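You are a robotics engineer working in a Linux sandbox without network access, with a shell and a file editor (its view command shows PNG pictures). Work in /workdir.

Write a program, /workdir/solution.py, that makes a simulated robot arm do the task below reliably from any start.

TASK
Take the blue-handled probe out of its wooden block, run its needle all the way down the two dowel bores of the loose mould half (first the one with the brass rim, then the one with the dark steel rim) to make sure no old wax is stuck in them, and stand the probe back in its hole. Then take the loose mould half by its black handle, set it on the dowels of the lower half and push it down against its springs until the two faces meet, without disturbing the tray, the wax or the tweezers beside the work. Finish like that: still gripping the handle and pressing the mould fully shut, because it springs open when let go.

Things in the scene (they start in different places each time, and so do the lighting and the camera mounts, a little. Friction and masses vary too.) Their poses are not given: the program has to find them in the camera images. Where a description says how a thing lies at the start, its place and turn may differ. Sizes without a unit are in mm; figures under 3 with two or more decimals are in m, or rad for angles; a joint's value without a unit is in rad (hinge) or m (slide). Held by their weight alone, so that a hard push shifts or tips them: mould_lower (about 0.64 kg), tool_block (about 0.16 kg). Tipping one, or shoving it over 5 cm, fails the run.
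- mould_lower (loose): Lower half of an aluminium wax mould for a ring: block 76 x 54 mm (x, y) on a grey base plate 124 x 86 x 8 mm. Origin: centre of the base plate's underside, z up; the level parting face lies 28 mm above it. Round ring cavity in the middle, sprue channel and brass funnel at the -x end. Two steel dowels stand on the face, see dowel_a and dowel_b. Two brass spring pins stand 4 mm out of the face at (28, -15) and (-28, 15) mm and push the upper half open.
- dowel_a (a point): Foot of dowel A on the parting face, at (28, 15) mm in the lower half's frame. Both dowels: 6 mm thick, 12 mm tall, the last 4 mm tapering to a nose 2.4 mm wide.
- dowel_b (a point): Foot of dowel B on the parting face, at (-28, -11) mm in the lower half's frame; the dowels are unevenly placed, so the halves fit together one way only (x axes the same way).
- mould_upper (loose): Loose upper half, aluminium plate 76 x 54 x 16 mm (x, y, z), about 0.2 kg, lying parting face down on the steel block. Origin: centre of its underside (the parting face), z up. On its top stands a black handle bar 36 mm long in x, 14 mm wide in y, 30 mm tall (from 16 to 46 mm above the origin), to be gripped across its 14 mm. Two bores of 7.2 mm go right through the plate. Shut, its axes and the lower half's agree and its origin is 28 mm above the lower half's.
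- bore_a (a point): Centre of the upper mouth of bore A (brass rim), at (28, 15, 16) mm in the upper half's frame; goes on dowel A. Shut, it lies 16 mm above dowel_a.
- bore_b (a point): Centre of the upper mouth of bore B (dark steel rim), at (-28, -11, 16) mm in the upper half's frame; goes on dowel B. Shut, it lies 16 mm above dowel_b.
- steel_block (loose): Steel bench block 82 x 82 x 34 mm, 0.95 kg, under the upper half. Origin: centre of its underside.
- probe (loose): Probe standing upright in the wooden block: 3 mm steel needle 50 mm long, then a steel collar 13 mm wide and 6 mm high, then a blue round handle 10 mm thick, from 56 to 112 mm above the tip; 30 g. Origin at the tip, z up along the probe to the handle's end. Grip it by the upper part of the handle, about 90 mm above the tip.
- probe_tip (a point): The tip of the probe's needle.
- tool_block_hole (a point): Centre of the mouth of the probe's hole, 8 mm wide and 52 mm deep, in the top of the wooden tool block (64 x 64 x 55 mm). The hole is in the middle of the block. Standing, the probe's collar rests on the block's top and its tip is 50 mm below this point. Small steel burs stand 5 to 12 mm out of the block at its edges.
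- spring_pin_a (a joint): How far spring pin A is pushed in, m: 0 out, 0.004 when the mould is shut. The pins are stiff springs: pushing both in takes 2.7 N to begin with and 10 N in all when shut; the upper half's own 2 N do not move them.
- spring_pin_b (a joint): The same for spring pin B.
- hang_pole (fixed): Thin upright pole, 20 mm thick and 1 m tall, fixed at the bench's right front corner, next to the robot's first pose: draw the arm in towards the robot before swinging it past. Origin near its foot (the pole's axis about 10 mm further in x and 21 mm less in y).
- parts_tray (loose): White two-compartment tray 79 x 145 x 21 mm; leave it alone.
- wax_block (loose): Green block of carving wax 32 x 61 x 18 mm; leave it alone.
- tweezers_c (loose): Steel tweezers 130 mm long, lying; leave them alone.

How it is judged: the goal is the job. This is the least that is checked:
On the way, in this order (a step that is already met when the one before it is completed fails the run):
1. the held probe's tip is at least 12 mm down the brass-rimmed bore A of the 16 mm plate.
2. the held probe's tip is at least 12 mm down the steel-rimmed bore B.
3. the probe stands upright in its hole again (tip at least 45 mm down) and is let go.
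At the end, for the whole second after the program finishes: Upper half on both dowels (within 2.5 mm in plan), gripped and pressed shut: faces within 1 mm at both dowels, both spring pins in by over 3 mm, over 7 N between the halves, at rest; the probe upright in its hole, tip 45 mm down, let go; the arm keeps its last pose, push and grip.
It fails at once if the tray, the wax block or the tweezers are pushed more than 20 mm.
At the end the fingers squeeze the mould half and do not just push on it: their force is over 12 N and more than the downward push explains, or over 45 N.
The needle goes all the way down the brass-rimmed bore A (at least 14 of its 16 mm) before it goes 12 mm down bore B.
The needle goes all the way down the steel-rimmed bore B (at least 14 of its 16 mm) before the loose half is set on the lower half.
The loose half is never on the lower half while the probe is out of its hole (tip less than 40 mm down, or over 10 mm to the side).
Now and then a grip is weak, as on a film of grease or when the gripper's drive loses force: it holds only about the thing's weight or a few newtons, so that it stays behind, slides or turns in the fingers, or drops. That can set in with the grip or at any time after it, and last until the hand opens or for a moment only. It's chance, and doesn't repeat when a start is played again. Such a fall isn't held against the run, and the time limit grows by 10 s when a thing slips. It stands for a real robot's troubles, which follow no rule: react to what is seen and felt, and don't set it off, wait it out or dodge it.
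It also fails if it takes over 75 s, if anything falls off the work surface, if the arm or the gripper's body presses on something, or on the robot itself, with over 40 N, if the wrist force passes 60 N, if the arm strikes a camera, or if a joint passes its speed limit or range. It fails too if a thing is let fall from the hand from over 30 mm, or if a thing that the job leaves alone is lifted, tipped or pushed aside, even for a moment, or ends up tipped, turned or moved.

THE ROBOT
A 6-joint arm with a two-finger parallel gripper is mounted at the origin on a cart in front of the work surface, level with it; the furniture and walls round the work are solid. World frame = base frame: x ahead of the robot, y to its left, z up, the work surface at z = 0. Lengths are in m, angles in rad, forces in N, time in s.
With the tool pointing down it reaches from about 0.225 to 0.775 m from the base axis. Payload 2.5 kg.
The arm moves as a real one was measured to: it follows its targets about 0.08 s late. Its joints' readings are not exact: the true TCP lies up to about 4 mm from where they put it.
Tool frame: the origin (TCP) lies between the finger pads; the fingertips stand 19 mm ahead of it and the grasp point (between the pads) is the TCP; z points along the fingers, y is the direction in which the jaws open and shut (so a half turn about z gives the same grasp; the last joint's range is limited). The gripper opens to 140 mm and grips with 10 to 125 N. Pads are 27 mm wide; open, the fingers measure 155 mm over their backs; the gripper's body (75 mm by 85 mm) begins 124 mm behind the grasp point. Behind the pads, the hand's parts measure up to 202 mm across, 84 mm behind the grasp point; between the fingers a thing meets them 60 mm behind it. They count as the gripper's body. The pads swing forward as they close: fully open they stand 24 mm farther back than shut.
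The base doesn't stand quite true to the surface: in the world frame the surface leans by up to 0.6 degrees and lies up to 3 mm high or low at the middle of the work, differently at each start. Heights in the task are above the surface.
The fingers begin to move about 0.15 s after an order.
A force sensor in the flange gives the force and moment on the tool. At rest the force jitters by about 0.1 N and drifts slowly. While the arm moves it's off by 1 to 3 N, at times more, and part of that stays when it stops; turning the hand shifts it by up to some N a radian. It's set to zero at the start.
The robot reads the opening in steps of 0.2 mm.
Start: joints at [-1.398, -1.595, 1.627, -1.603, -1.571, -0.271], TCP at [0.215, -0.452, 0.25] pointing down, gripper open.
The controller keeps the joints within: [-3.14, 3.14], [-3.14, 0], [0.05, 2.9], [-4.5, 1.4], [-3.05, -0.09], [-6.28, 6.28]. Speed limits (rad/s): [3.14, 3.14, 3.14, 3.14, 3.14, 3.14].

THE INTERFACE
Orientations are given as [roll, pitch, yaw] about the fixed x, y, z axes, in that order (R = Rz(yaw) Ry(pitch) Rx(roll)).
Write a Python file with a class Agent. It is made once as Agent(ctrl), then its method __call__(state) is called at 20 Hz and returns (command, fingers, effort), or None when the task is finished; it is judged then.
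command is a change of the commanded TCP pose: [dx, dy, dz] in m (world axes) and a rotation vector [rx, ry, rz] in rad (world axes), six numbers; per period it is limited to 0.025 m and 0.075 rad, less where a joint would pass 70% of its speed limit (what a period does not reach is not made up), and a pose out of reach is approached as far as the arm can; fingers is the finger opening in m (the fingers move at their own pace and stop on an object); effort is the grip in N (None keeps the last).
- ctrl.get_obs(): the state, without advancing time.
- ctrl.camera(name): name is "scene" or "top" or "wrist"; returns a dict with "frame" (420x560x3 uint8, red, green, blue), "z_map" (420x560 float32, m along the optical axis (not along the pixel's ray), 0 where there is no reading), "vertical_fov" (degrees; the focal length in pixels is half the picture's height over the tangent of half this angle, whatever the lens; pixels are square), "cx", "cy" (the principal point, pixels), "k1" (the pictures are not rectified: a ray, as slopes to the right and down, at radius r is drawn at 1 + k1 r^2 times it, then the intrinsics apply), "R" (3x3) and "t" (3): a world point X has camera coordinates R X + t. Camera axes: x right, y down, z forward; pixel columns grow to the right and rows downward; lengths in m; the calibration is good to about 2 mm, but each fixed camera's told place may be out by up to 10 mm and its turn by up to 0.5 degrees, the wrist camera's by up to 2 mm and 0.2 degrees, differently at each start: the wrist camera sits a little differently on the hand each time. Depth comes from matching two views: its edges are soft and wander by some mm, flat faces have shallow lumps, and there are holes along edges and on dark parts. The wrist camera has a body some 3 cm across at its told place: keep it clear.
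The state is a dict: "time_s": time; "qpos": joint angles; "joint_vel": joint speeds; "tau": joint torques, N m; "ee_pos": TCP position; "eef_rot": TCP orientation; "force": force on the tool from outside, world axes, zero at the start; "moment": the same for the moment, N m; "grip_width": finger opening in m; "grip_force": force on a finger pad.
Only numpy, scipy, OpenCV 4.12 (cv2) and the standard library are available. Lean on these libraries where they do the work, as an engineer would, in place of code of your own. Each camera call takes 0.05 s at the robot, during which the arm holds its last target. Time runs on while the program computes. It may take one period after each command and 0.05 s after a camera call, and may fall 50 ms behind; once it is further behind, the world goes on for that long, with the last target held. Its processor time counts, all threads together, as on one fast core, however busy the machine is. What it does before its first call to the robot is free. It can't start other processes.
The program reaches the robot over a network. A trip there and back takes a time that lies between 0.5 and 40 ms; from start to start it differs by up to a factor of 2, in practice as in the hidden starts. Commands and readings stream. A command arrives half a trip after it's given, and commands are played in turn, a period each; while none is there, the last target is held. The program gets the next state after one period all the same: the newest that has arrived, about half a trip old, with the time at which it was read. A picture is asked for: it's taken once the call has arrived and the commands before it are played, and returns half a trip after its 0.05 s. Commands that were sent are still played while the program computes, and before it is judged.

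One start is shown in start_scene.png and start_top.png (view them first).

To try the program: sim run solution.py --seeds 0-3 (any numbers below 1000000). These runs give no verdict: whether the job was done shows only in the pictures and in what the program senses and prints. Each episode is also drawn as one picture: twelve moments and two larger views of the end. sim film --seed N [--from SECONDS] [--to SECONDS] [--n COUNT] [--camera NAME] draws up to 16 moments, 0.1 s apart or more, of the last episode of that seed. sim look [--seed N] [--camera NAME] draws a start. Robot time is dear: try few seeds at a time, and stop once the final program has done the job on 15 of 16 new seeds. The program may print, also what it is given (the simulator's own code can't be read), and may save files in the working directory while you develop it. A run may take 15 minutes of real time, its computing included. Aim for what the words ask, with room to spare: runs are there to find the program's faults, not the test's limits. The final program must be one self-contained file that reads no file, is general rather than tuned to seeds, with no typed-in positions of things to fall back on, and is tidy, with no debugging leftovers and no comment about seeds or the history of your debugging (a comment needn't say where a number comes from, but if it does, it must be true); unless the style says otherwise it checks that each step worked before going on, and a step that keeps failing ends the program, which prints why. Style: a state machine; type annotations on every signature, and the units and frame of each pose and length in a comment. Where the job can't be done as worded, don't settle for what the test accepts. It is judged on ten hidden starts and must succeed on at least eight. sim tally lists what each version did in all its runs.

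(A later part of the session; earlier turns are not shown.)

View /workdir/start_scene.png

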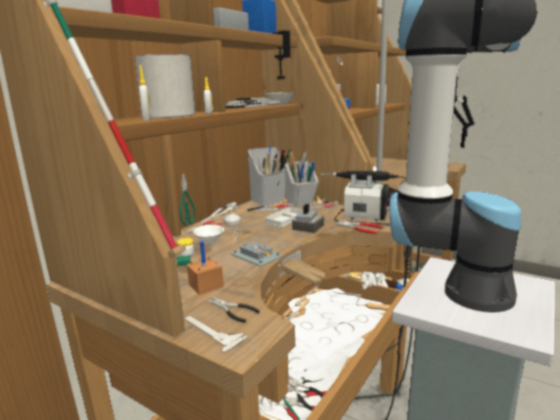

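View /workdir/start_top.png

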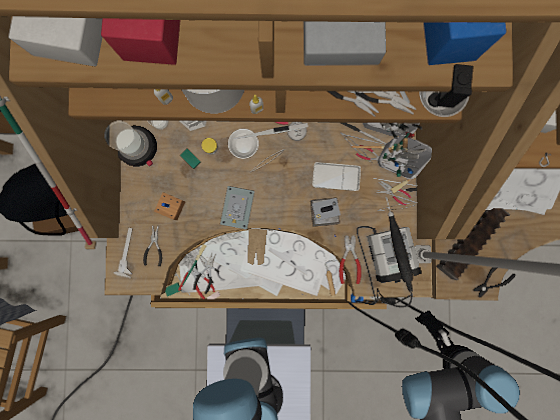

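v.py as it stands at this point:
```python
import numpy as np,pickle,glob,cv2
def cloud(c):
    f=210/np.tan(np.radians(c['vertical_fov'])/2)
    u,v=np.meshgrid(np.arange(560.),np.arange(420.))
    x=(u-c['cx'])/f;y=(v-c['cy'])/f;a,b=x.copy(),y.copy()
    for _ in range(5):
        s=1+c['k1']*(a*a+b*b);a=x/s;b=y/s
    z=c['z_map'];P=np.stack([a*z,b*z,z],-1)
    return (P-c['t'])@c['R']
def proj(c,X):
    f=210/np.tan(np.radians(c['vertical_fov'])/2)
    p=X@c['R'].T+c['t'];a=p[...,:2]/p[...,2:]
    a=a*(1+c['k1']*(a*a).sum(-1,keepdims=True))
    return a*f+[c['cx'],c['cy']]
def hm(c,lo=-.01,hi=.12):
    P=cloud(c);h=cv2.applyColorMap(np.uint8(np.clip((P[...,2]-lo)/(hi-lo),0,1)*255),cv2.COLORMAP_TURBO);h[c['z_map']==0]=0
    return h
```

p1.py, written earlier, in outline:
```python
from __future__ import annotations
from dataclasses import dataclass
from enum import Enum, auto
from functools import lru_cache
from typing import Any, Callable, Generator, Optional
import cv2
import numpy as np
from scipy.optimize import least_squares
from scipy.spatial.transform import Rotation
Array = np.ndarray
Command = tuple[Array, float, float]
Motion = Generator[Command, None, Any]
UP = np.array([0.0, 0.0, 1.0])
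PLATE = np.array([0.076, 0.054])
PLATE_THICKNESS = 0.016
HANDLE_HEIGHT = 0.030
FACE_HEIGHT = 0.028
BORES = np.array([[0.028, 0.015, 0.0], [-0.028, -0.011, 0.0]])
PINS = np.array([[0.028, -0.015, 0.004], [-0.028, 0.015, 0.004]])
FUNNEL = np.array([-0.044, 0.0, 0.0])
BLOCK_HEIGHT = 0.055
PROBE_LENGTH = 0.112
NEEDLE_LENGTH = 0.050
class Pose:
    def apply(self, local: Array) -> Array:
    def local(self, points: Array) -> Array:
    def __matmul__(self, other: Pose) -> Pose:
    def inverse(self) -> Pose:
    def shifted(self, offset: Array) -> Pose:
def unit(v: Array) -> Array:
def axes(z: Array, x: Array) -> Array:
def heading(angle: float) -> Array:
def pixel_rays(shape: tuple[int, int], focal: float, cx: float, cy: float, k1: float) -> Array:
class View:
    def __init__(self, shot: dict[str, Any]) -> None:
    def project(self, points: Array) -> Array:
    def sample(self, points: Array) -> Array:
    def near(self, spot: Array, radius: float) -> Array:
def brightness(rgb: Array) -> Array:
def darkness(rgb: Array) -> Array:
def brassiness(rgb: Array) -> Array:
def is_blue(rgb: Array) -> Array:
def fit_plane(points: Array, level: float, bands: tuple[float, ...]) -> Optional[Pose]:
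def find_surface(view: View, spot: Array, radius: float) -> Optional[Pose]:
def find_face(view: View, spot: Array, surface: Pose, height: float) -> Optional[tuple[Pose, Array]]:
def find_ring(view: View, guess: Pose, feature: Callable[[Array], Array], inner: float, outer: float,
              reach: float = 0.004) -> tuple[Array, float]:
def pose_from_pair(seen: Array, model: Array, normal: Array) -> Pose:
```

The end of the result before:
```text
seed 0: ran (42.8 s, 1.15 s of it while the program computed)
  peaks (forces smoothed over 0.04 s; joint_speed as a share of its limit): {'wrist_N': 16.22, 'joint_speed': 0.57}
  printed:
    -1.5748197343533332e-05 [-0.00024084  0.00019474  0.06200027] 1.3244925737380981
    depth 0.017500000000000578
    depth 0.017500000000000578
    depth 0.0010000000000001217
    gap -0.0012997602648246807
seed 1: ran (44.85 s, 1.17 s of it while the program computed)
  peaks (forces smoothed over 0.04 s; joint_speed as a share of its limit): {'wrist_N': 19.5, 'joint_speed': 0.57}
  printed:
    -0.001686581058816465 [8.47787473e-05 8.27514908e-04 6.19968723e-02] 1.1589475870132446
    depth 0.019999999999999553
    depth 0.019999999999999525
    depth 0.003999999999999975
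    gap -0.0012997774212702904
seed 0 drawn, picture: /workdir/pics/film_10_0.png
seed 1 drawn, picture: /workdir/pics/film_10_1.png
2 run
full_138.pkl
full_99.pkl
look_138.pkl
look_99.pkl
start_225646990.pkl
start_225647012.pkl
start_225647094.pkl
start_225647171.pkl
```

```bash
cd /workdir; python3 - <<'E'
from v import *
np.set_printoptions(precision=2,suppress=True,linewidth=170)
for k,f in enumerate(sorted(glob.glob('d/full*'))):
    D=pickle.load(open(f,'rb'))
    ims=[]
    for n,c,s in D['V']:
        if n in('pregrip','gripped','lifted','high','hover','in','hole','holehover','mgrip','mlift','mhover','shut'):
            im=cv2.resize(np.hstack([c['frame'][170:330,240:350,::-1],hm(c,s['ee_pos'][2]-.1,s['ee_pos'][2]+.03)[170:330,240:350]]),None,fx=2.2,fy=2.2,interpolation=cv2.INTER_CUBIC)
            cv2.putText(im,n,(5,15),0,.6,(255,255,255));ims.append(im)
    ims+=[ims[0]*0]*(16-len(ims))
    cv2.imwrite('z%d.png'%k,np.vstack([np.hstack(ims[i:i+4]) for i in(0,4,8,12)]))
    for tag in('grip','bore','hole','grip2','press'):
        print(tag);g=np.array([[s['time_s'],p[2]*1e3,s['ee_pos'][2]*1e3,s['grip_width']*1e3,s['grip_force'],*s['force'],*s['moment']] for t,s,p in D['log'] if t==tag]);print(g[:14:2] if 'grip' in tag else g[-(26 if tag=='press' else 13):])
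E
```

View /workdir/z0.png

View /workdir/pics/film_10_1.png

```text
grip
[[  8.21  99.5   99.49  40.02   0.     5.34 -12.9    0.39  -0.45  -0.19   0.08]
 [  8.31  99.5   99.5   40.02   0.     5.24 -13.01   0.29  -0.45  -0.2    0.08]
 [  8.41  99.5   99.5   19.78   0.     5.21 -13.09   0.23  -0.45  -0.2    0.08]
 [  8.51  99.5   99.63   8.05  39.48   5.56 -12.97   1.12  -0.46  -0.23   0.08]
 [  8.61  99.5   99.63   8.05  39.49   5.44 -13.16   1.4   -0.47  -0.22   0.09]
 [  8.71  99.5   99.63   8.05  39.49   5.64 -13.24   1.27  -0.47  -0.23   0.09]
 [  8.81  99.5   99.63   8.05  39.49   5.54 -13.22   1.43  -0.46  -0.22   0.08]]
bore
[[ 20.54 127.41 128.17   8.05  39.52   5.54 -13.2   -0.07  -0.45  -0.19   0.08]
 [ 20.59 126.91 127.66   8.05  39.52   6.03 -13.09  -0.42  -0.45  -0.2    0.08]
 [ 20.64 126.41 127.16   8.05  39.52   5.78 -13.47  -0.59  -0.44  -0.2    0.09]
 [ 20.69 125.91 126.71   8.05  39.58   5.65 -12.95   2.22  -0.41  -0.12   0.09]
 [ 20.74 125.41 126.39   8.05  39.79   4.53 -12.77   4.5   -0.36   0.07   0.09]
 [ 20.79 125.41 126.12   8.05  40.01   4.42 -12.79   6.79  -0.33   0.23   0.08]
 [ 20.84 125.41 126.     8.05  40.03   4.33 -12.81   7.09  -0.33   0.26   0.09]
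 [ 20.89 125.41 125.98   8.05  40.03   4.13 -12.88   6.89  -0.33   0.26   0.08]
 [ 20.94 125.41 125.99   8.05  40.03   4.18 -12.81   6.87  -0.33   0.27   0.09]
 [ 20.99 125.41 125.99   8.05  40.03   4.15 -12.56   6.78  -0.33   0.28   0.08]
 [ 21.04 125.41 125.99   8.05  40.03   4.08 -12.66   6.92  -0.32   0.27   0.08]
 [ 21.09 125.41 125.99   8.05  40.03   4.3  -12.67   6.84  -0.32   0.27   0.08]
 [ 21.14 125.41 125.99   8.05  40.03   3.98 -12.59   6.98  -0.33   0.27   0.08]]
hole
[[ 27.93 100.5  101.25   8.05  39.53   4.51 -13.05  -0.3   -0.43  -0.17   0.07]
 [ 27.98 100.   100.75   8.05  39.53   4.16 -12.93  -0.49  -0.45  -0.17   0.08]
 [ 28.02  99.5  100.25   8.05  39.53   4.84 -12.85  -0.2   -0.45  -0.17   0.08]
 [ 28.07  99.    99.75   8.05  39.53   4.73 -12.91   0.36  -0.45  -0.18   0.08]
 [ 28.12  98.5   99.48   8.05  39.97   3.69 -12.92   7.42  -0.61   0.33   0.07]
 [ 28.18  98.5   99.4    8.05  40.34   2.71 -13.6   10.89  -0.68   0.58   0.07]
 [ 28.23  98.5   99.39   8.05  40.35   2.66 -13.59  10.74  -0.7    0.56   0.08]
 [ 28.27  98.5   99.41   8.05  40.34   2.69 -13.64  10.39  -0.7    0.6    0.07]
 [ 28.32  98.5   99.4    8.05  40.34   2.77 -13.85  10.39  -0.71   0.58   0.08]
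 [ 28.38  98.5   99.41   8.05  40.34   2.88 -13.74  10.45  -0.69   0.58   0.08]
 [ 28.43  98.5   99.41   8.05  40.34   2.68 -13.59  10.31  -0.7    0.58   0.08]
 [ 28.48  98.5   99.41   8.05  40.34   2.57 -13.86  10.48  -0.7    0.57   0.09]
 [ 28.52  98.5   99.41   8.05  40.34   2.67 -13.57  10.23  -0.69   0.58   0.08]]
grip2
[[ 33.79  76.55  77.7   40.02   0.    -5.93 -15.49  -0.48  -0.53   0.19   0.16]
 [ 33.89  76.55  76.39  40.02   0.    -6.38 -15.35   0.72  -0.53   0.2    0.16]
 [ 33.99  76.55  76.5   19.78   0.    -6.35 -15.45   0.36  -0.53   0.21   0.16]
 [ 34.09  76.55  76.85  10.35  79.8   -6.16 -15.17   3.1   -0.52   0.15   0.16]
 [ 34.19  76.55  76.86  10.35  79.8   -6.23 -15.23   3.22  -0.52   0.14   0.18]
 [ 34.29  76.55  76.86  10.35  79.8   -6.25 -15.21   3.09  -0.52   0.15   0.17]
 [ 34.39  76.55  76.86  10.35  79.8   -6.36 -15.2    3.28  -0.51   0.14   0.17]]
press
[[ 39.88  75.27  75.6   10.35  79.55   2.83 -14.53   0.81  -0.52  -0.04   0.11]
 [ 39.93  74.97  75.43  10.35  79.61   2.95 -14.23   1.67  -0.46  -0.02   0.1 ]
 [ 39.98  74.67  75.2   10.35  79.63   2.77 -14.26   1.32  -0.46  -0.     0.11]
 [ 40.03  74.37  74.93  10.35  79.64   2.58 -14.03   1.58  -0.48   0.06   0.11]
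 [ 40.08  74.07  74.66  10.35  79.66   2.15 -14.6    1.99  -0.47   0.13   0.11]
 [ 40.13  73.77  74.4   10.35  79.71   2.1  -14.36   2.36  -0.49   0.2    0.1 ]
 [ 40.18  73.47  74.14  10.35  79.77   2.29 -14.3    2.89  -0.48   0.25   0.11]
 [ 40.23  73.17  73.86  10.35  79.83   1.98 -14.66   3.5   -0.5    0.28   0.11]
 [ 40.28  72.87  73.61  10.35  79.88   1.71 -14.37   4.33  -0.51   0.35   0.11]
 [ 40.33  72.57  73.35  10.35  79.93   1.93 -14.72   4.18  -0.49   0.37   0.1 ]
 [ 40.38  72.27  73.09  10.35  79.99   1.75 -14.53   4.99  -0.5    0.39   0.11]
 [ 40.43  71.97  72.83  10.35  80.04   1.41 -14.57   5.72  -0.5    0.42   0.1 ]
 [ 40.48  71.67  72.56  10.35  80.09   1.45 -14.71   6.34  -0.51   0.45   0.1 ]
 [ 40.53  71.37  72.31  10.35  80.14   1.67 -14.51   6.63  -0.5    0.45   0.11]
 [ 40.58  71.07  72.04  10.35  80.2    1.49 -14.36   6.82  -0.48   0.47   0.1 ]
 [ 40.63  70.77  71.79  10.35  80.25   1.1  -14.26   7.73  -0.49   0.54   0.1 ]
 [ 40.68  70.47  71.62  10.58  80.68   1.02 -14.65  11.26  -0.49   0.62   0.1 ]
 [ 40.73  70.17  71.53  10.58  81.02  -0.09 -14.39  14.35  -0.51   0.84   0.09]
 [ 40.78  70.17  71.5   10.58  81.26  -0.34 -14.3   16.13  -0.54   0.99   0.1 ]
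 [ 40.83  70.17  71.5   10.58  81.26  -0.54 -14.01  16.08  -0.54   1.01   0.1 ]
 [ 40.88  70.17  71.51  10.58  81.23  -0.53 -13.97  16.22  -0.55   1.01   0.1 ]
 [ 40.93  70.17  71.51  10.58  81.22  -0.52 -14.1   16.07  -0.55   1.01   0.1 ]
 [ 40.98  70.17  71.51  10.58  81.22  -0.53 -14.09  15.53  -0.54   1.     0.1 ]
 [ 41.03  70.17  71.52  10.58  81.21  -0.72 -14.08  15.96  -0.55   0.99   0.09]
 [ 41.08  70.17  71.51  10.58  81.22  -0.56 -14.2   15.83  -0.53   0.99   0.1 ]
 [ 41.13  70.17  71.5   10.58  81.22  -0.49 -14.05  15.89  -0.55   1.     0.09]]
grip
[[ 8.5  94.95 94.94 40.02  0.   -8.24  3.83  0.49  0.03  0.02 -0.02]
 [ 8.6  94.95 94.94 40.02  0.   -8.71  3.92  0.3   0.02  0.02 -0.02]
 [ 8.7  94.95 94.94 19.78  0.   -8.77  3.84  0.42  0.02  0.03 -0.01]
 [ 8.8  94.95 95.08  8.05 39.5  -8.78  3.91  1.22  0.01 -0.02 -0.02]
 [ 8.9  94.95 95.08  8.05 39.5  -8.5   4.02  1.81  0.01 -0.01 -0.01]
 [ 9.   94.95 95.07  8.05 39.8  -8.52  3.84  1.58  0.03 -0.01 -0.02]
 [ 9.1  94.95 95.03  8.74 24.94 -8.7   3.97  0.85  0.03 -0.04 -0.03]]
bore
[[ 21.78 122.52 123.28   8.74  23.6   -8.32   3.81  -0.14   0.02   0.03  -0.02]
 [ 21.83 122.02 122.77   8.74  23.6   -8.43   3.9    0.6    0.03   0.03  -0.02]
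 [ 21.88 121.52 122.28   8.74  23.6   -8.62   3.86   0.15   0.03   0.03  -0.02]
 [ 21.93 121.02 121.77   8.74  23.6   -8.9    3.76  -0.11   0.02   0.04  -0.02]
 [ 21.98 120.52 121.28   8.74  23.6   -9.12   3.52  -0.3    0.02   0.02  -0.02]
 [ 22.03 120.52 120.79   8.74  23.6   -8.79   3.79  -0.76   0.02   0.02  -0.01]
 [ 22.08 120.52 120.55   8.74  23.61  -8.66   3.78   0.52   0.04   0.04  -0.02]
 [ 22.13 120.52 120.54   8.74  23.62  -8.66   3.95   0.65   0.07   0.08  -0.01]
 [ 22.18 120.52 120.55   8.74  23.61  -8.81   3.94   0.9    0.07   0.08  -0.01]
 [ 22.23 120.52 120.56   8.74  23.61  -8.66   3.63   0.58   0.06   0.08  -0.02]
 [ 22.28 120.52 120.56   8.74  23.61  -8.81   3.66   0.63   0.06   0.09  -0.02]
 [ 22.33 120.52 120.56   8.74  23.61  -8.89   3.7    0.76   0.06   0.1   -0.02]
 [ 22.38 120.52 120.56   8.74  23.61  -8.9    3.31   0.71   0.06   0.08  -0.01]]
hole
[[30.37 92.95 93.69  8.74 23.59 -8.42  3.97  0.01  0.02  0.02 -0.03]
 [30.42 92.45 93.2   8.74 23.59 -8.26  4.31 -0.34  0.02  0.01 -0.03]
 [30.47 91.95 92.7   8.74 23.59 -8.02  4.28 -0.26  0.02  0.01 -0.03]
 [30.52 91.45 92.2   8.74 23.59 -8.26  4.14 -0.31  0.03  0.01 -0.03]
 [30.57 90.95 91.7   8.74 23.59 -8.24  4.02 -0.24  0.02  0.01 -0.03]
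 [30.62 90.95 91.3   8.74 23.89 -8.48  3.76  2.73 -0.06  0.08 -0.03]
 [30.67 90.95 91.17  8.74 23.97 -8.6   3.99  2.4  -0.05  0.1  -0.02]
 [30.72 90.95 91.15  8.74 23.97 -8.49  4.12  2.44 -0.08  0.12 -0.03]
 [30.77 90.95 91.15  8.74 23.96 -8.86  3.96  2.05 -0.07  0.13 -0.02]
 [30.82 90.95 91.16  8.74 23.96 -8.75  3.97  2.15 -0.07  0.11 -0.02]
 [30.87 90.95 91.15  8.74 23.96 -8.85  3.81  2.23 -0.07  0.12 -0.03]
 [30.92 90.95 91.15  8.74 23.96 -8.62  3.82  2.36 -0.08  0.11 -0.03]
 [30.97 90.95 91.15  8.74 23.96 -8.71  4.02  2.29 -0.06  0.13 -0.03]]
grip2
[[36.09 73.64 74.8  40.02  0.   -9.2   5.37 -1.98  0.03  0.02 -0.  ]
 [36.19 73.64 73.49 40.02  0.   -9.21  5.09  0.07  0.03  0.02  0.01]
 [36.29 73.64 73.58 19.78  0.   -9.12  5.44  0.28  0.02  0.02  0.01]
 [36.39 73.64 73.95 10.58 79.63 -8.59  4.94  3.13  0.11 -0.02  0.01]
 [36.49 73.64 73.94 10.58 79.63 -8.64  5.18  3.12  0.11 -0.04  0.01]
 [36.59 73.64 73.96 10.58 79.63 -8.65  5.    2.75  0.1  -0.04  0.01]
 [36.69 73.64 73.94 10.58 79.63 -8.57  4.89  3.27  0.09 -0.03  0.01]]
press
[[ 41.88  71.32  71.67  10.58  79.23  -8.92   5.     0.86   0.01   0.09   0.01]
 [ 41.92  71.02  71.48  10.58  79.3   -9.47   5.12   2.22   0.03   0.21   0.01]
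 [ 41.98  70.72  71.25  10.58  79.34  -9.32   5.34   2.58   0.04   0.24   0.01]
 [ 42.02  70.42  70.99  10.58  79.39  -9.62   5.62   2.63   0.04   0.29   0.  ]
 [ 42.08  70.12  70.72  10.58  79.44  -9.89   5.38   3.61   0.05   0.32   0.01]
 [ 42.12  69.82  70.46  10.58  79.49  -9.86   5.33   3.85   0.05   0.34   0.  ]
 [ 42.17  69.52  70.2   10.58  79.54  -9.78   5.21   4.26   0.05   0.4    0.01]
 [ 42.23  69.22  69.94  10.58  79.58 -10.15   5.18   4.72   0.06   0.4    0.01]
 [ 42.27  68.92  69.67  10.58  79.63  -9.76   5.35   5.44   0.06   0.43   0.02]
 [ 42.33  68.62  69.41  10.58  79.69  -9.91   5.48   5.36   0.06   0.48   0.  ]
 [ 42.38  68.32  69.15  10.58  79.74 -10.18   5.26   6.06   0.07   0.51  -0.01]
 [ 42.42  68.02  68.88  10.58  79.79 -10.27   5.69   6.34   0.07   0.56   0.  ]
 [ 42.48  67.72  68.62  10.58  79.84  -9.93   5.44   6.74   0.08   0.58  -0.01]
 [ 42.52  67.42  68.35  10.58  79.9  -10.31   5.8    7.1    0.07   0.64   0.01]
 [ 42.58  67.12  68.1   10.58  79.96 -10.51   5.61   7.7    0.09   0.7    0.01]
 [ 42.62  66.82  67.82  10.58  80.01 -10.78   5.84   8.06   0.09   0.75  -0.01]
 [ 42.67  66.52  67.62  10.58  80.6  -12.94   6.22  12.86   0.22   1.31  -0.03]
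 [ 42.73  66.22  67.55  10.58  81.02 -15.02   6.42  17.06   0.24   2.01  -0.04]
 [ 42.77  66.22  67.52  10.58  81.25 -15.39   6.02  18.57   0.23   2.09  -0.02]
 [ 42.83  66.22  67.52  10.58  81.25 -15.23   5.73  18.74   0.21   2.06  -0.01]
 [ 42.88  66.22  67.52  10.58  81.23 -15.3    5.77  18.67   0.21   2.06  -0.  ]
 [ 42.92  66.22  67.52  10.58  81.22 -15.24   5.56  18.61   0.2    2.05  -0.01]
 [ 42.98  66.22  67.52  10.58  81.21 -14.98   6.03  18.52   0.21   2.05  -0.01]
 [ 43.02  66.22  67.52  10.58  81.21 -15.53   5.8   18.53   0.2    2.04  -0.01]
 [ 43.08  66.22  67.52  10.58  81.21 -15.12   5.89  18.38   0.21   2.05  -0.01]
 [ 43.12  66.22  67.52  10.58  81.21 -15.21   5.63  18.38   0.2    2.05  -0.01]]
```

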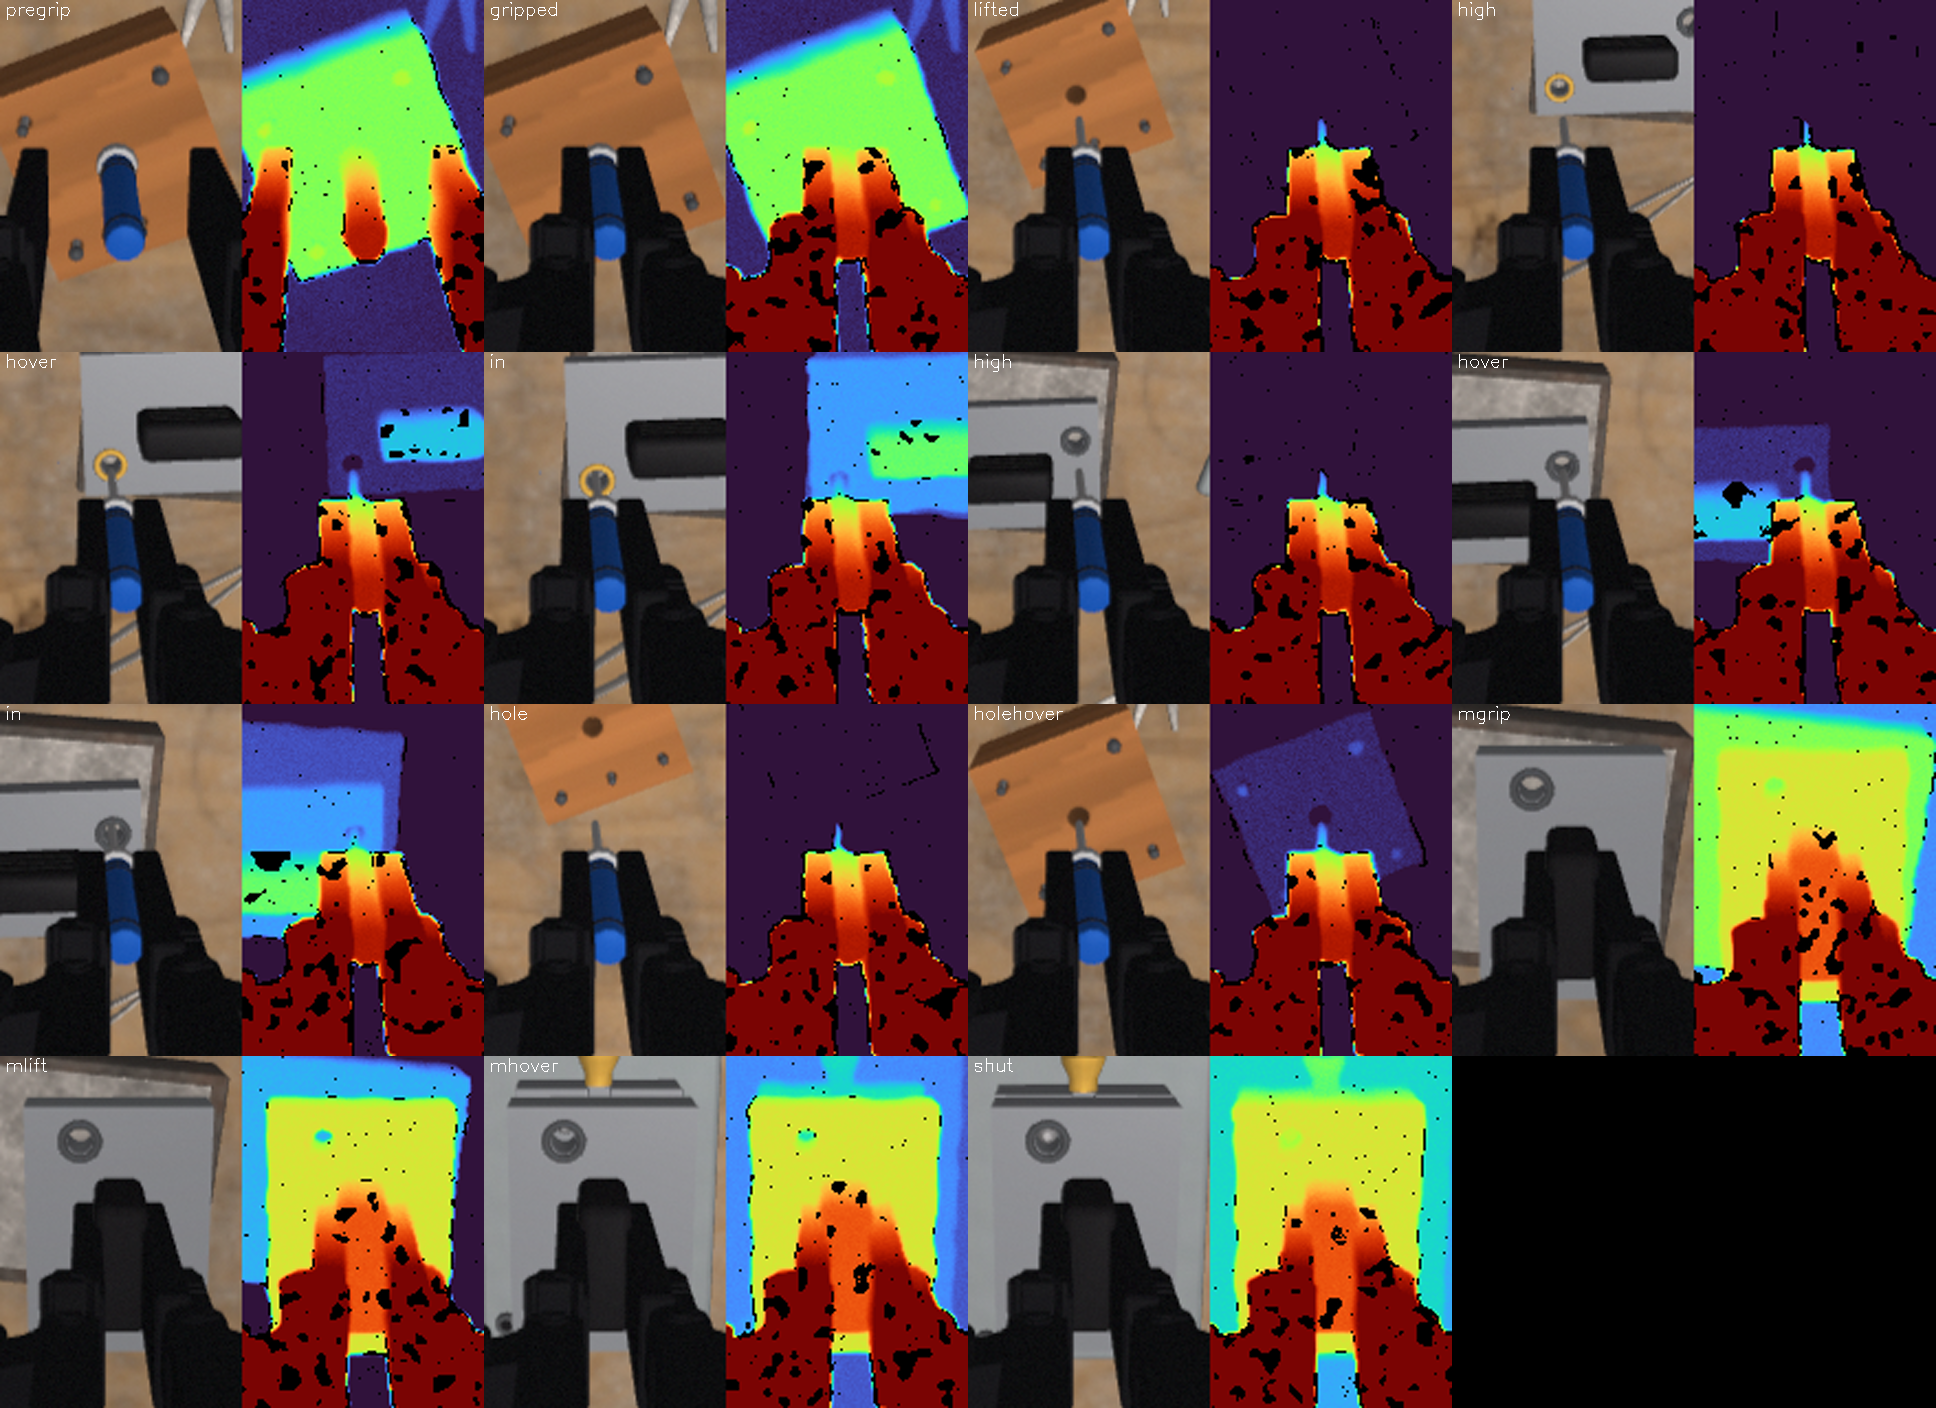

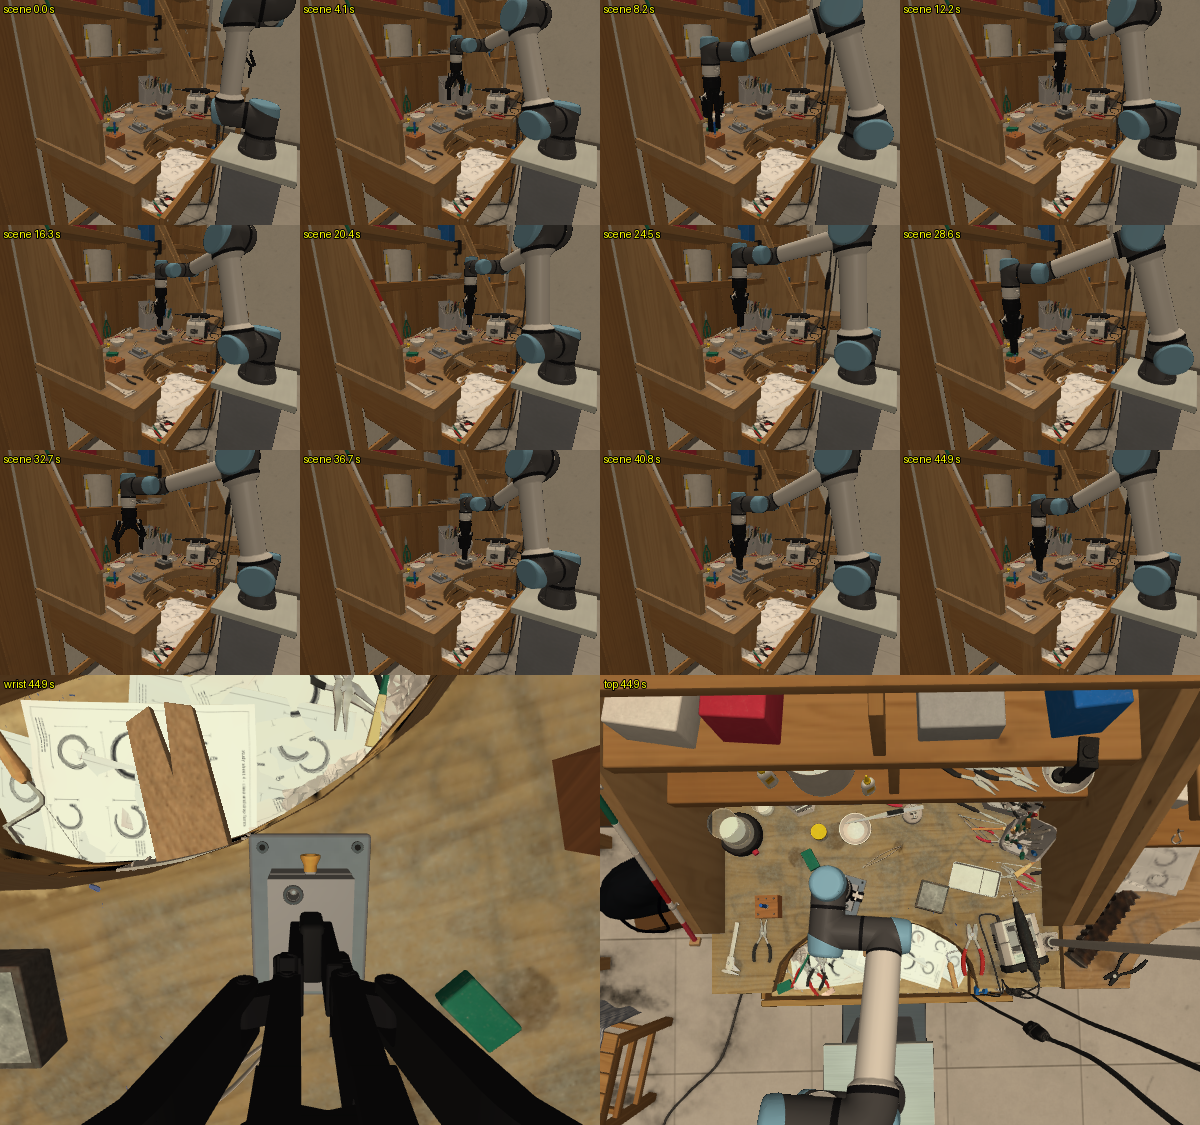

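```bash
cd /workdir; cat > t3.py <<'E'
from p1 import *
import glob,pickle,time
np.set_printoptions(precision=2,suppress=True,linewidth=170)
def blueness(rgb): return rgb[...,2]-rgb[...,0]
A=np.linspace(0,2*np.pi,48,endpoint=False);CIRC=np.c_[np.cos(A),np.sin(A)]
def fit(v,guess,R=.005):
    mask=is_blue(v.rgb).astype(np.uint8)
    n,lab,st,cen=cv2.connectedComponentsWithStats(mask)
    k=1+np.argmax(st[1:,4]*(np.linalg.norm(cen[1:]-v.project(guess.apply(UP*.084)),axis=1)<40))
    x,y,w,h=st[k,:4];x-=3;y-=3;w+=6;h+=6
    b=cv2.resize(blueness(v.rgb[y:y+h,x:x+w]),None,fx=4,fy=4,interpolation=cv2.INTER_LINEAR)
    level=np.percentile(blueness(v.rgb[lab==k]),40)/2
    px=(np.argwhere(b>level)[:,::-1]+.5)/4-.5+[x,y]
    sup=(px@CIRC.T).max(0)
    core=(cv2.erode((lab==k).astype(np.uint8),np.ones((5,5)))>0)&v.valid
    P=v.points[core]
    rim=np.vstack([np.c_[CIRC*R,np.full(48,z)] for z in(.056,.112)])
    def pose(q): return guess@Pose(q[:3]*1e-3,Rotation.from_rotvec([q[3]*.01,q[4]*.01,0]).as_matrix())
    def res(q):
        T=pose(q);L=T.local(P)
        d=np.maximum(np.hypot(L[:,0],L[:,1])-R,abs(L[:,2]-.084)-.028)*1e3
        return np.r_[((v.project(T.apply(rim))@CIRC.T).max(0)-sup),d*np.sqrt(48/len(d))]
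    r=least_squares(res,np.zeros(5),loss='soft_l1',f_scale=.5,max_nfev=25)
    return pose(r.x),r.fun,rim
if __name__=='__main__':
  ims=[]
  for f in sorted(glob.glob('d/full*')):
    D=pickle.load(open(f,'rb'))
    for n,c,s in D['V'][1:13]:
        T=Pose(s['ee_pos'],Rotation.from_euler('xyz',s['eef_rot']).as_matrix())
        c=dict(c);c['t']=c['t']+c['R']@T.R[:,1]*D['dy'];v=View(c)
        g=T@Pose(np.array([0,0,.09]),np.diag([1.,-1,-1]))
        if n=='block': g=Pose(np.array([*D['o']['block'][1:3],.005]),np.eye(3))
        t=time.time();P,r,rim=fit(v,g);H=T.inverse()@P
        print(n.ljust(10),H.p*1e3,H.apply(UP*.112)*1e3,H.R[:2,2]*57.3,np.std(r[:48]).round(2),np.mean(r[:48]).round(2),np.mean(r[48:]).round(2),round(time.time()-t,3),s['grip_force'])
        if n in('pregrip','lifted','hole'):
            im=cv2.resize(c['frame'][210:300,265:320,::-1],None,fx=6,fy=6,interpolation=cv2.INTER_CUBIC)
            for p in v.project(P.apply(np.vstack([rim[::3],[0,0,0]]))): cv2.circle(im,tuple(np.int32((p-[265,210]+.5)*6)),1,(0,0,255),-1)
            ims.append(im)
  cv2.imwrite('a.png',np.hstack(ims))
E
python3 t3.py
```

View /workdir/a.png

```text
block      [ 53.64  -7.11 150.7 ] [58.24 -7.35 38.8 ] [ 2.35 -0.12] 0.31 0.22 -0.02 0.019 0.0
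pregrip    [-3.4   1.   90.55] [  0.76   0.22 -21.37] [ 2.13 -0.4 ] 0.42 0.24 -0.04 0.017 0.0
gripped    [-3.15  0.11 90.77] [  0.64   0.37 -21.16] [1.94 0.13] 0.65 0.38 -0.04 0.017 39.48665659539955
lifted     [-3.02  0.08 90.74] [  0.62   0.33 -21.2 ] [1.86 0.13] 0.66 0.41 -0.03 0.016 39.42234552597313
high       [-2.98 -0.05 90.7 ] [  0.64   0.37 -21.24] [1.85 0.21] 0.67 0.41 -0.03 0.016 39.422850139454795
hover      [-3.1  -0.04 90.76] [  0.56   0.33 -21.18] [1.87 0.19] 0.68 0.4 -0.05 0.017 39.418974685056014
in         [-2.86  0.1  90.61] [  0.61   0.38 -21.34] [1.78 0.14] 0.64 0.38 -0.05 0.017 39.89855255770294
high       [-3.01 -0.02 90.68] [  0.66   0.34 -21.26] [1.88 0.18] 0.65 0.4 -0.04 0.016 39.5188415898707
hover      [-3.05 -0.09 90.76] [  0.56   0.32 -21.18] [1.85 0.21] 0.68 0.4 -0.04 0.016 39.51725379854082
in         [-2.52  0.17 90.66] [  0.56   0.38 -21.29] [1.57 0.11] 0.65 0.4 -0.03 0.015 40.0268410418289
hole       [-2.89  0.09 90.69] [  0.6    0.3  -21.25] [1.78 0.1 ] 0.65 0.4 -0.04 0.016 39.53604269047048
holehover  [-3.03  0.04 90.75] [  0.55   0.33 -21.19] [1.83 0.15] 0.67 0.39 -0.04 0.015 39.53204273617331
block      [ 26.2  -27.41 153.92] [ 42.55 -20.13  43.36] [8.36 3.72] 0.07 0.78 0.04 0.028 0.0
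pregrip    [-4.96 -0.88 90.45] [  0.94   0.21 -21.39] [3.02 0.56] 0.7 0.35 0.02 0.018 0.0
gripped    [-4.78 -1.42 90.44] [  0.92   0.12 -21.4 ] [2.92 0.78] 0.82 0.41 0.02 0.02 23.725504875183105
lifted     [-4.54 -1.46 90.57] [  0.76   0.09 -21.29] [2.71 0.79] 0.82 0.4 0.02 0.019 23.696683645248413
high       [-4.63 -1.4  90.5 ] [  0.81   0.09 -21.36] [2.78 0.76] 0.79 0.36 0.02 0.018 23.696371614933014
hover      [-4.34 -1.35 90.63] [  0.77   0.08 -21.24] [2.61 0.73] 0.81 0.41 0.02 0.017 23.697566986083984
in         [-11.67   0.52  98.83] [  1.95   0.25 -12.34] [ 6.97 -0.14] 0.95 0.61 -0.08 0.02 23.71220737695694
high       [-2.47  0.09 87.17] [  0.66   0.08 -24.79] [ 1.6  -0.01] 0.48 0.19 -0.01 0.018 23.596837520599365
hover      [-2.35  0.24 87.17] [  0.54   0.06 -24.79] [ 1.48 -0.09] 0.45 0.22 -0.01 0.02 23.59586924314499
in         [-2.07  0.28 87.14] [  0.41  -0.02 -24.83] [ 1.27 -0.15] 0.44 0.23 0.0 0.029 23.612994253635406
hole       [-2.49  0.17 87.23] [  0.68   0.09 -24.73] [ 1.62 -0.04] 0.48 0.23 -0.0 0.023 23.592036366462708
holehover  [-2.48  0.28 87.11] [  0.64   0.08 -24.84] [ 1.6 -0.1] 0.48 0.23 -0.01 0.02 23.58981281518936
```

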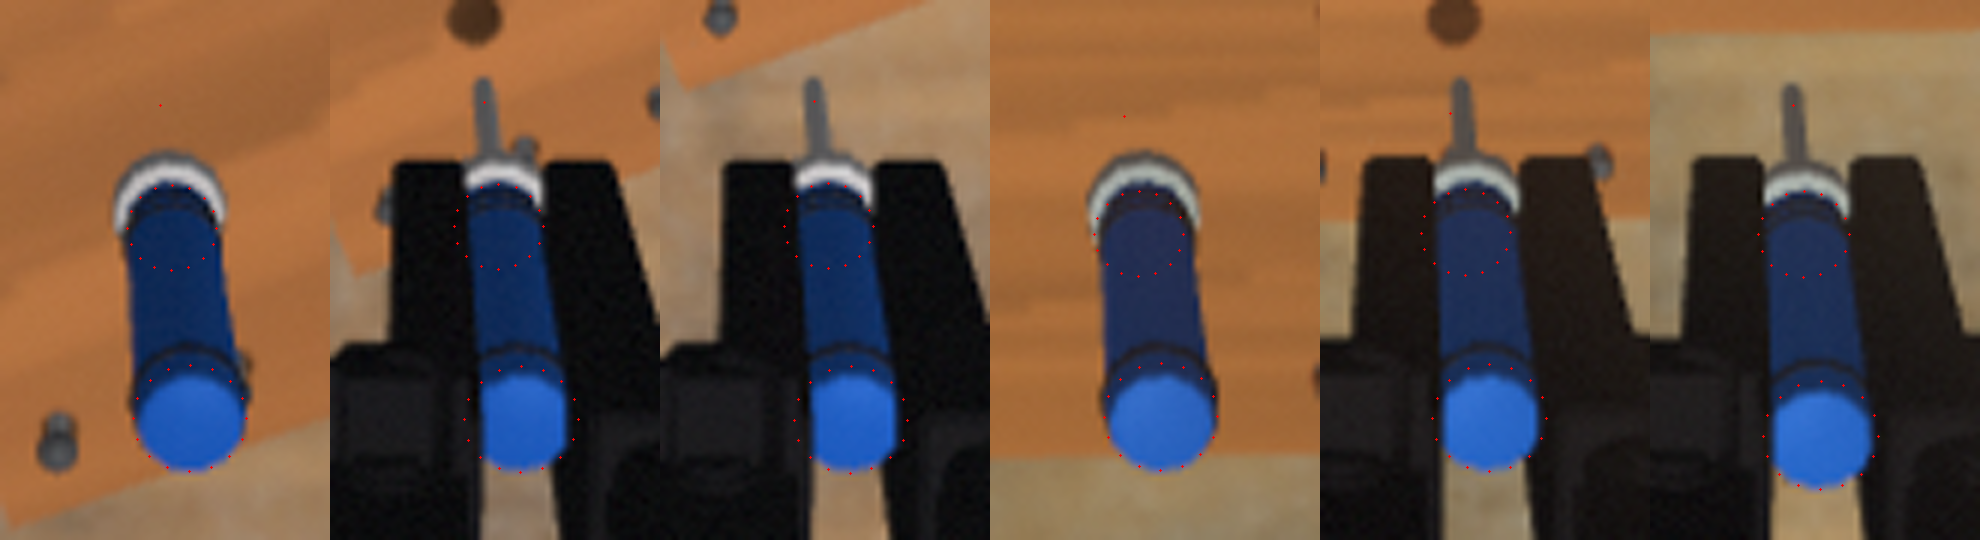

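```bash
cd /workdir; cat > t4.py <<'E'
from p1 import *
import glob,pickle,time
np.set_printoptions(precision=2,suppress=True,linewidth=170)
def blueness(rgb): return (rgb[...,2]-rgb[...,0])/150
def whiteness(rgb): return rgb.min(-1)/150
def held(v,T):
    loc=T.local(v.points[v.valid&is_blue(v.rgb)]);rgb=v.rgb[v.valid&is_blue(v.rgb)]
    k=(abs(loc[:,1])<.008)&(abs(loc[:,0])<.04)&(abs(loc[:,2])<.08);loc=loc[k];rgb=rgb[k]
    top=np.percentile(loc[:,2],10);c=np.median(loc[loc[:,2]<top+.002],0)
    R=T.R@np.diag([1.,-1,-1])
    cap,s1=find_ring(v,Pose(T.apply(c),R),blueness,0,.005,.003)
    col,s2=find_ring(v,Pose(cap-R[:,2]*.056,R),whiteness,.005,.0065,.012)
    z=unit(cap-col)
    return Pose(cap-z*.112,axes(z,R[:,0])),s1,s2,col
ims=[]
for f in sorted(glob.glob('d/full*')):
    D=pickle.load(open(f,'rb'))
    for n,c,s in D['V'][2:13]:
        T=Pose(s['ee_pos'],Rotation.from_euler('xyz',s['eef_rot']).as_matrix())
        c=dict(c);c['t']=c['t']+c['R']@T.R[:,1]*D['dy'];v=View(c)
        t=time.time();P,s1,s2,col=held(v,T);H=T.inverse()@P
        print(n.ljust(10),H.p*1e3,H.apply(UP*.112)*1e3,H.R[:2,2]*57.3,round(s1,2),round(s2,2),round(time.time()-t,3))
        if n in('in','hover','hole'):
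            im=cv2.resize(c['frame'][210:300,265:320,::-1],None,fx=7,fy=7,interpolation=cv2.INTER_CUBIC)
            A=np.linspace(0,6.28,16)
            for p in v.project(P.apply(np.vstack([np.c_[np.cos(A)*r,np.sin(A)*r,A*0+z] for r,z in((.005,.112),(.0065,.056),(.0015,0))]))): cv2.circle(im,tuple(np.int32((p-[265,210]+.5)*7)),1,(0,0,255),-1)
            ims.append(im)
    for n,c,s in D['V'][-4:]:
        T=Pose(s['ee_pos'],Rotation.from_euler('xyz',s['eef_rot']).as_matrix());v=View(c)
        L=T.local(v.points[v.valid&(brightness(v.rgb)>60)]);L=L[(abs(L[:,0])<.036)&(abs(L[:,1])<.024)]*[1,1,1]
        F=fit_plane(L,np.median(L[:,2]),(.003,.002,.001));print(n,F.p*1e3,F.R[:2,2]*57.3)
cv2.imwrite('a.png',np.vstack([np.hstack(ims[:5]),np.hstack(ims[5:])]))
E
python3 t4.py
```

View /workdir/a.png

```text
pregrip    [-0.77  0.49 90.59] [  0.75   0.25 -21.4 ] [ 0.78 -0.12] 1.13 0.26 0.03
gripped    [-0.77 -0.57 90.5 ] [  0.73   0.48 -21.48] [0.77 0.54] 0.76 0.19 0.016
lifted     [-0.81 -0.6  90.51] [  0.74   0.46 -21.48] [0.8  0.55] 0.75 0.2 0.016
high       [-1.02 -0.41 90.41] [  0.82   0.47 -21.57] [0.94 0.45] 0.73 0.17 0.016
hover      [23.91 15.15 87.03] [  0.78   0.48 -21.57] [-11.83  -7.5 ] 0.77 0.21 0.018
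in         [-0.98 -0.38 90.34] [  0.79   0.53 -21.64] [0.91 0.47] 0.77 0.17 0.022
high       [19.66 -3.59 88.83] [  0.72   0.48 -21.49] [-9.69  2.08] 0.75 0.21 0.019
hover      [18.86  1.   88.98] [  0.82   0.48 -21.56] [-9.23 -0.26] 0.74 0.23 0.021
in         [11.79  2.28 89.89] [  0.72   0.49 -21.54] [-5.66 -0.92] 0.75 0.17 0.022
hole       [-0.95 -0.47 90.37] [  0.75   0.48 -21.61] [0.87 0.49] 0.78 0.19 0.019
holehover  [-0.78 -0.55 90.48] [  0.71   0.5  -21.5 ] [0.77 0.54] 0.75 0.19 0.022
mgrip [17.43 -0.6  24.27] [-0.06 -0.13]
mlift [17.39 -0.28 24.3 ] [-0.03 -0.19]
mhover [17.48 -0.49 24.28] [-0.01 -0.14]
shut [17.42 -0.45 24.25] [ 0.06 -0.21]
pregrip    [-1.09  0.33 90.73] [  0.75   0.25 -21.25] [ 0.94 -0.04] 1.11 0.24 0.027
gripped    [-0.94 -0.43 90.5 ] [  0.76   0.12 -21.48] [0.87 0.28] 0.83 0.19 0.019
lifted     [-0.95 -0.55 90.67] [  0.61   0.12 -21.32] [0.8  0.34] 0.84 0.2 0.019
high       [-1.08 -0.48 90.52] [  0.72   0.12 -21.47] [0.92 0.31] 0.81 0.17 0.035
hover      [-1.07 -0.34 90.59] [  0.65   0.11 -21.39] [0.88 0.23] 0.8 0.17 0.035
in         [ 22.   -22.    82.78] [  0.65   0.12 -24.92] [-10.92  11.32] 0.81 0.16 0.042
high       [-0.74 -0.29 87.05] [  0.74   0.11 -24.94] [0.76 0.2 ] 0.81 0.18 0.039
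hover      [-0.78 -0.1  87.21] [  0.62   0.1  -24.78] [0.72 0.1 ] 0.79 0.17 0.04
in         [-0.85 -0.28 87.16] [  0.55   0.12 -24.83] [0.72 0.2 ] 0.76 0.16 0.046
hole       [-0.96 -0.33 87.26] [  0.58   0.14 -24.73] [0.78 0.24] 0.87 0.18 0.039
holehover  [-0.74 -0.32 87.09] [  0.66   0.08 -24.9 ] [0.72 0.2 ] 0.82 0.19 0.04
mgrip [17.63  0.85 24.34] [ 0.02 -0.19]
mlift [18.    0.96 24.4 ] [-0.01 -0.08]
mhover [17.85  0.67 24.37] [-0.04 -0.2 ]
shut [17.91  0.76 24.3 ] [-0.06 -0.29]
```

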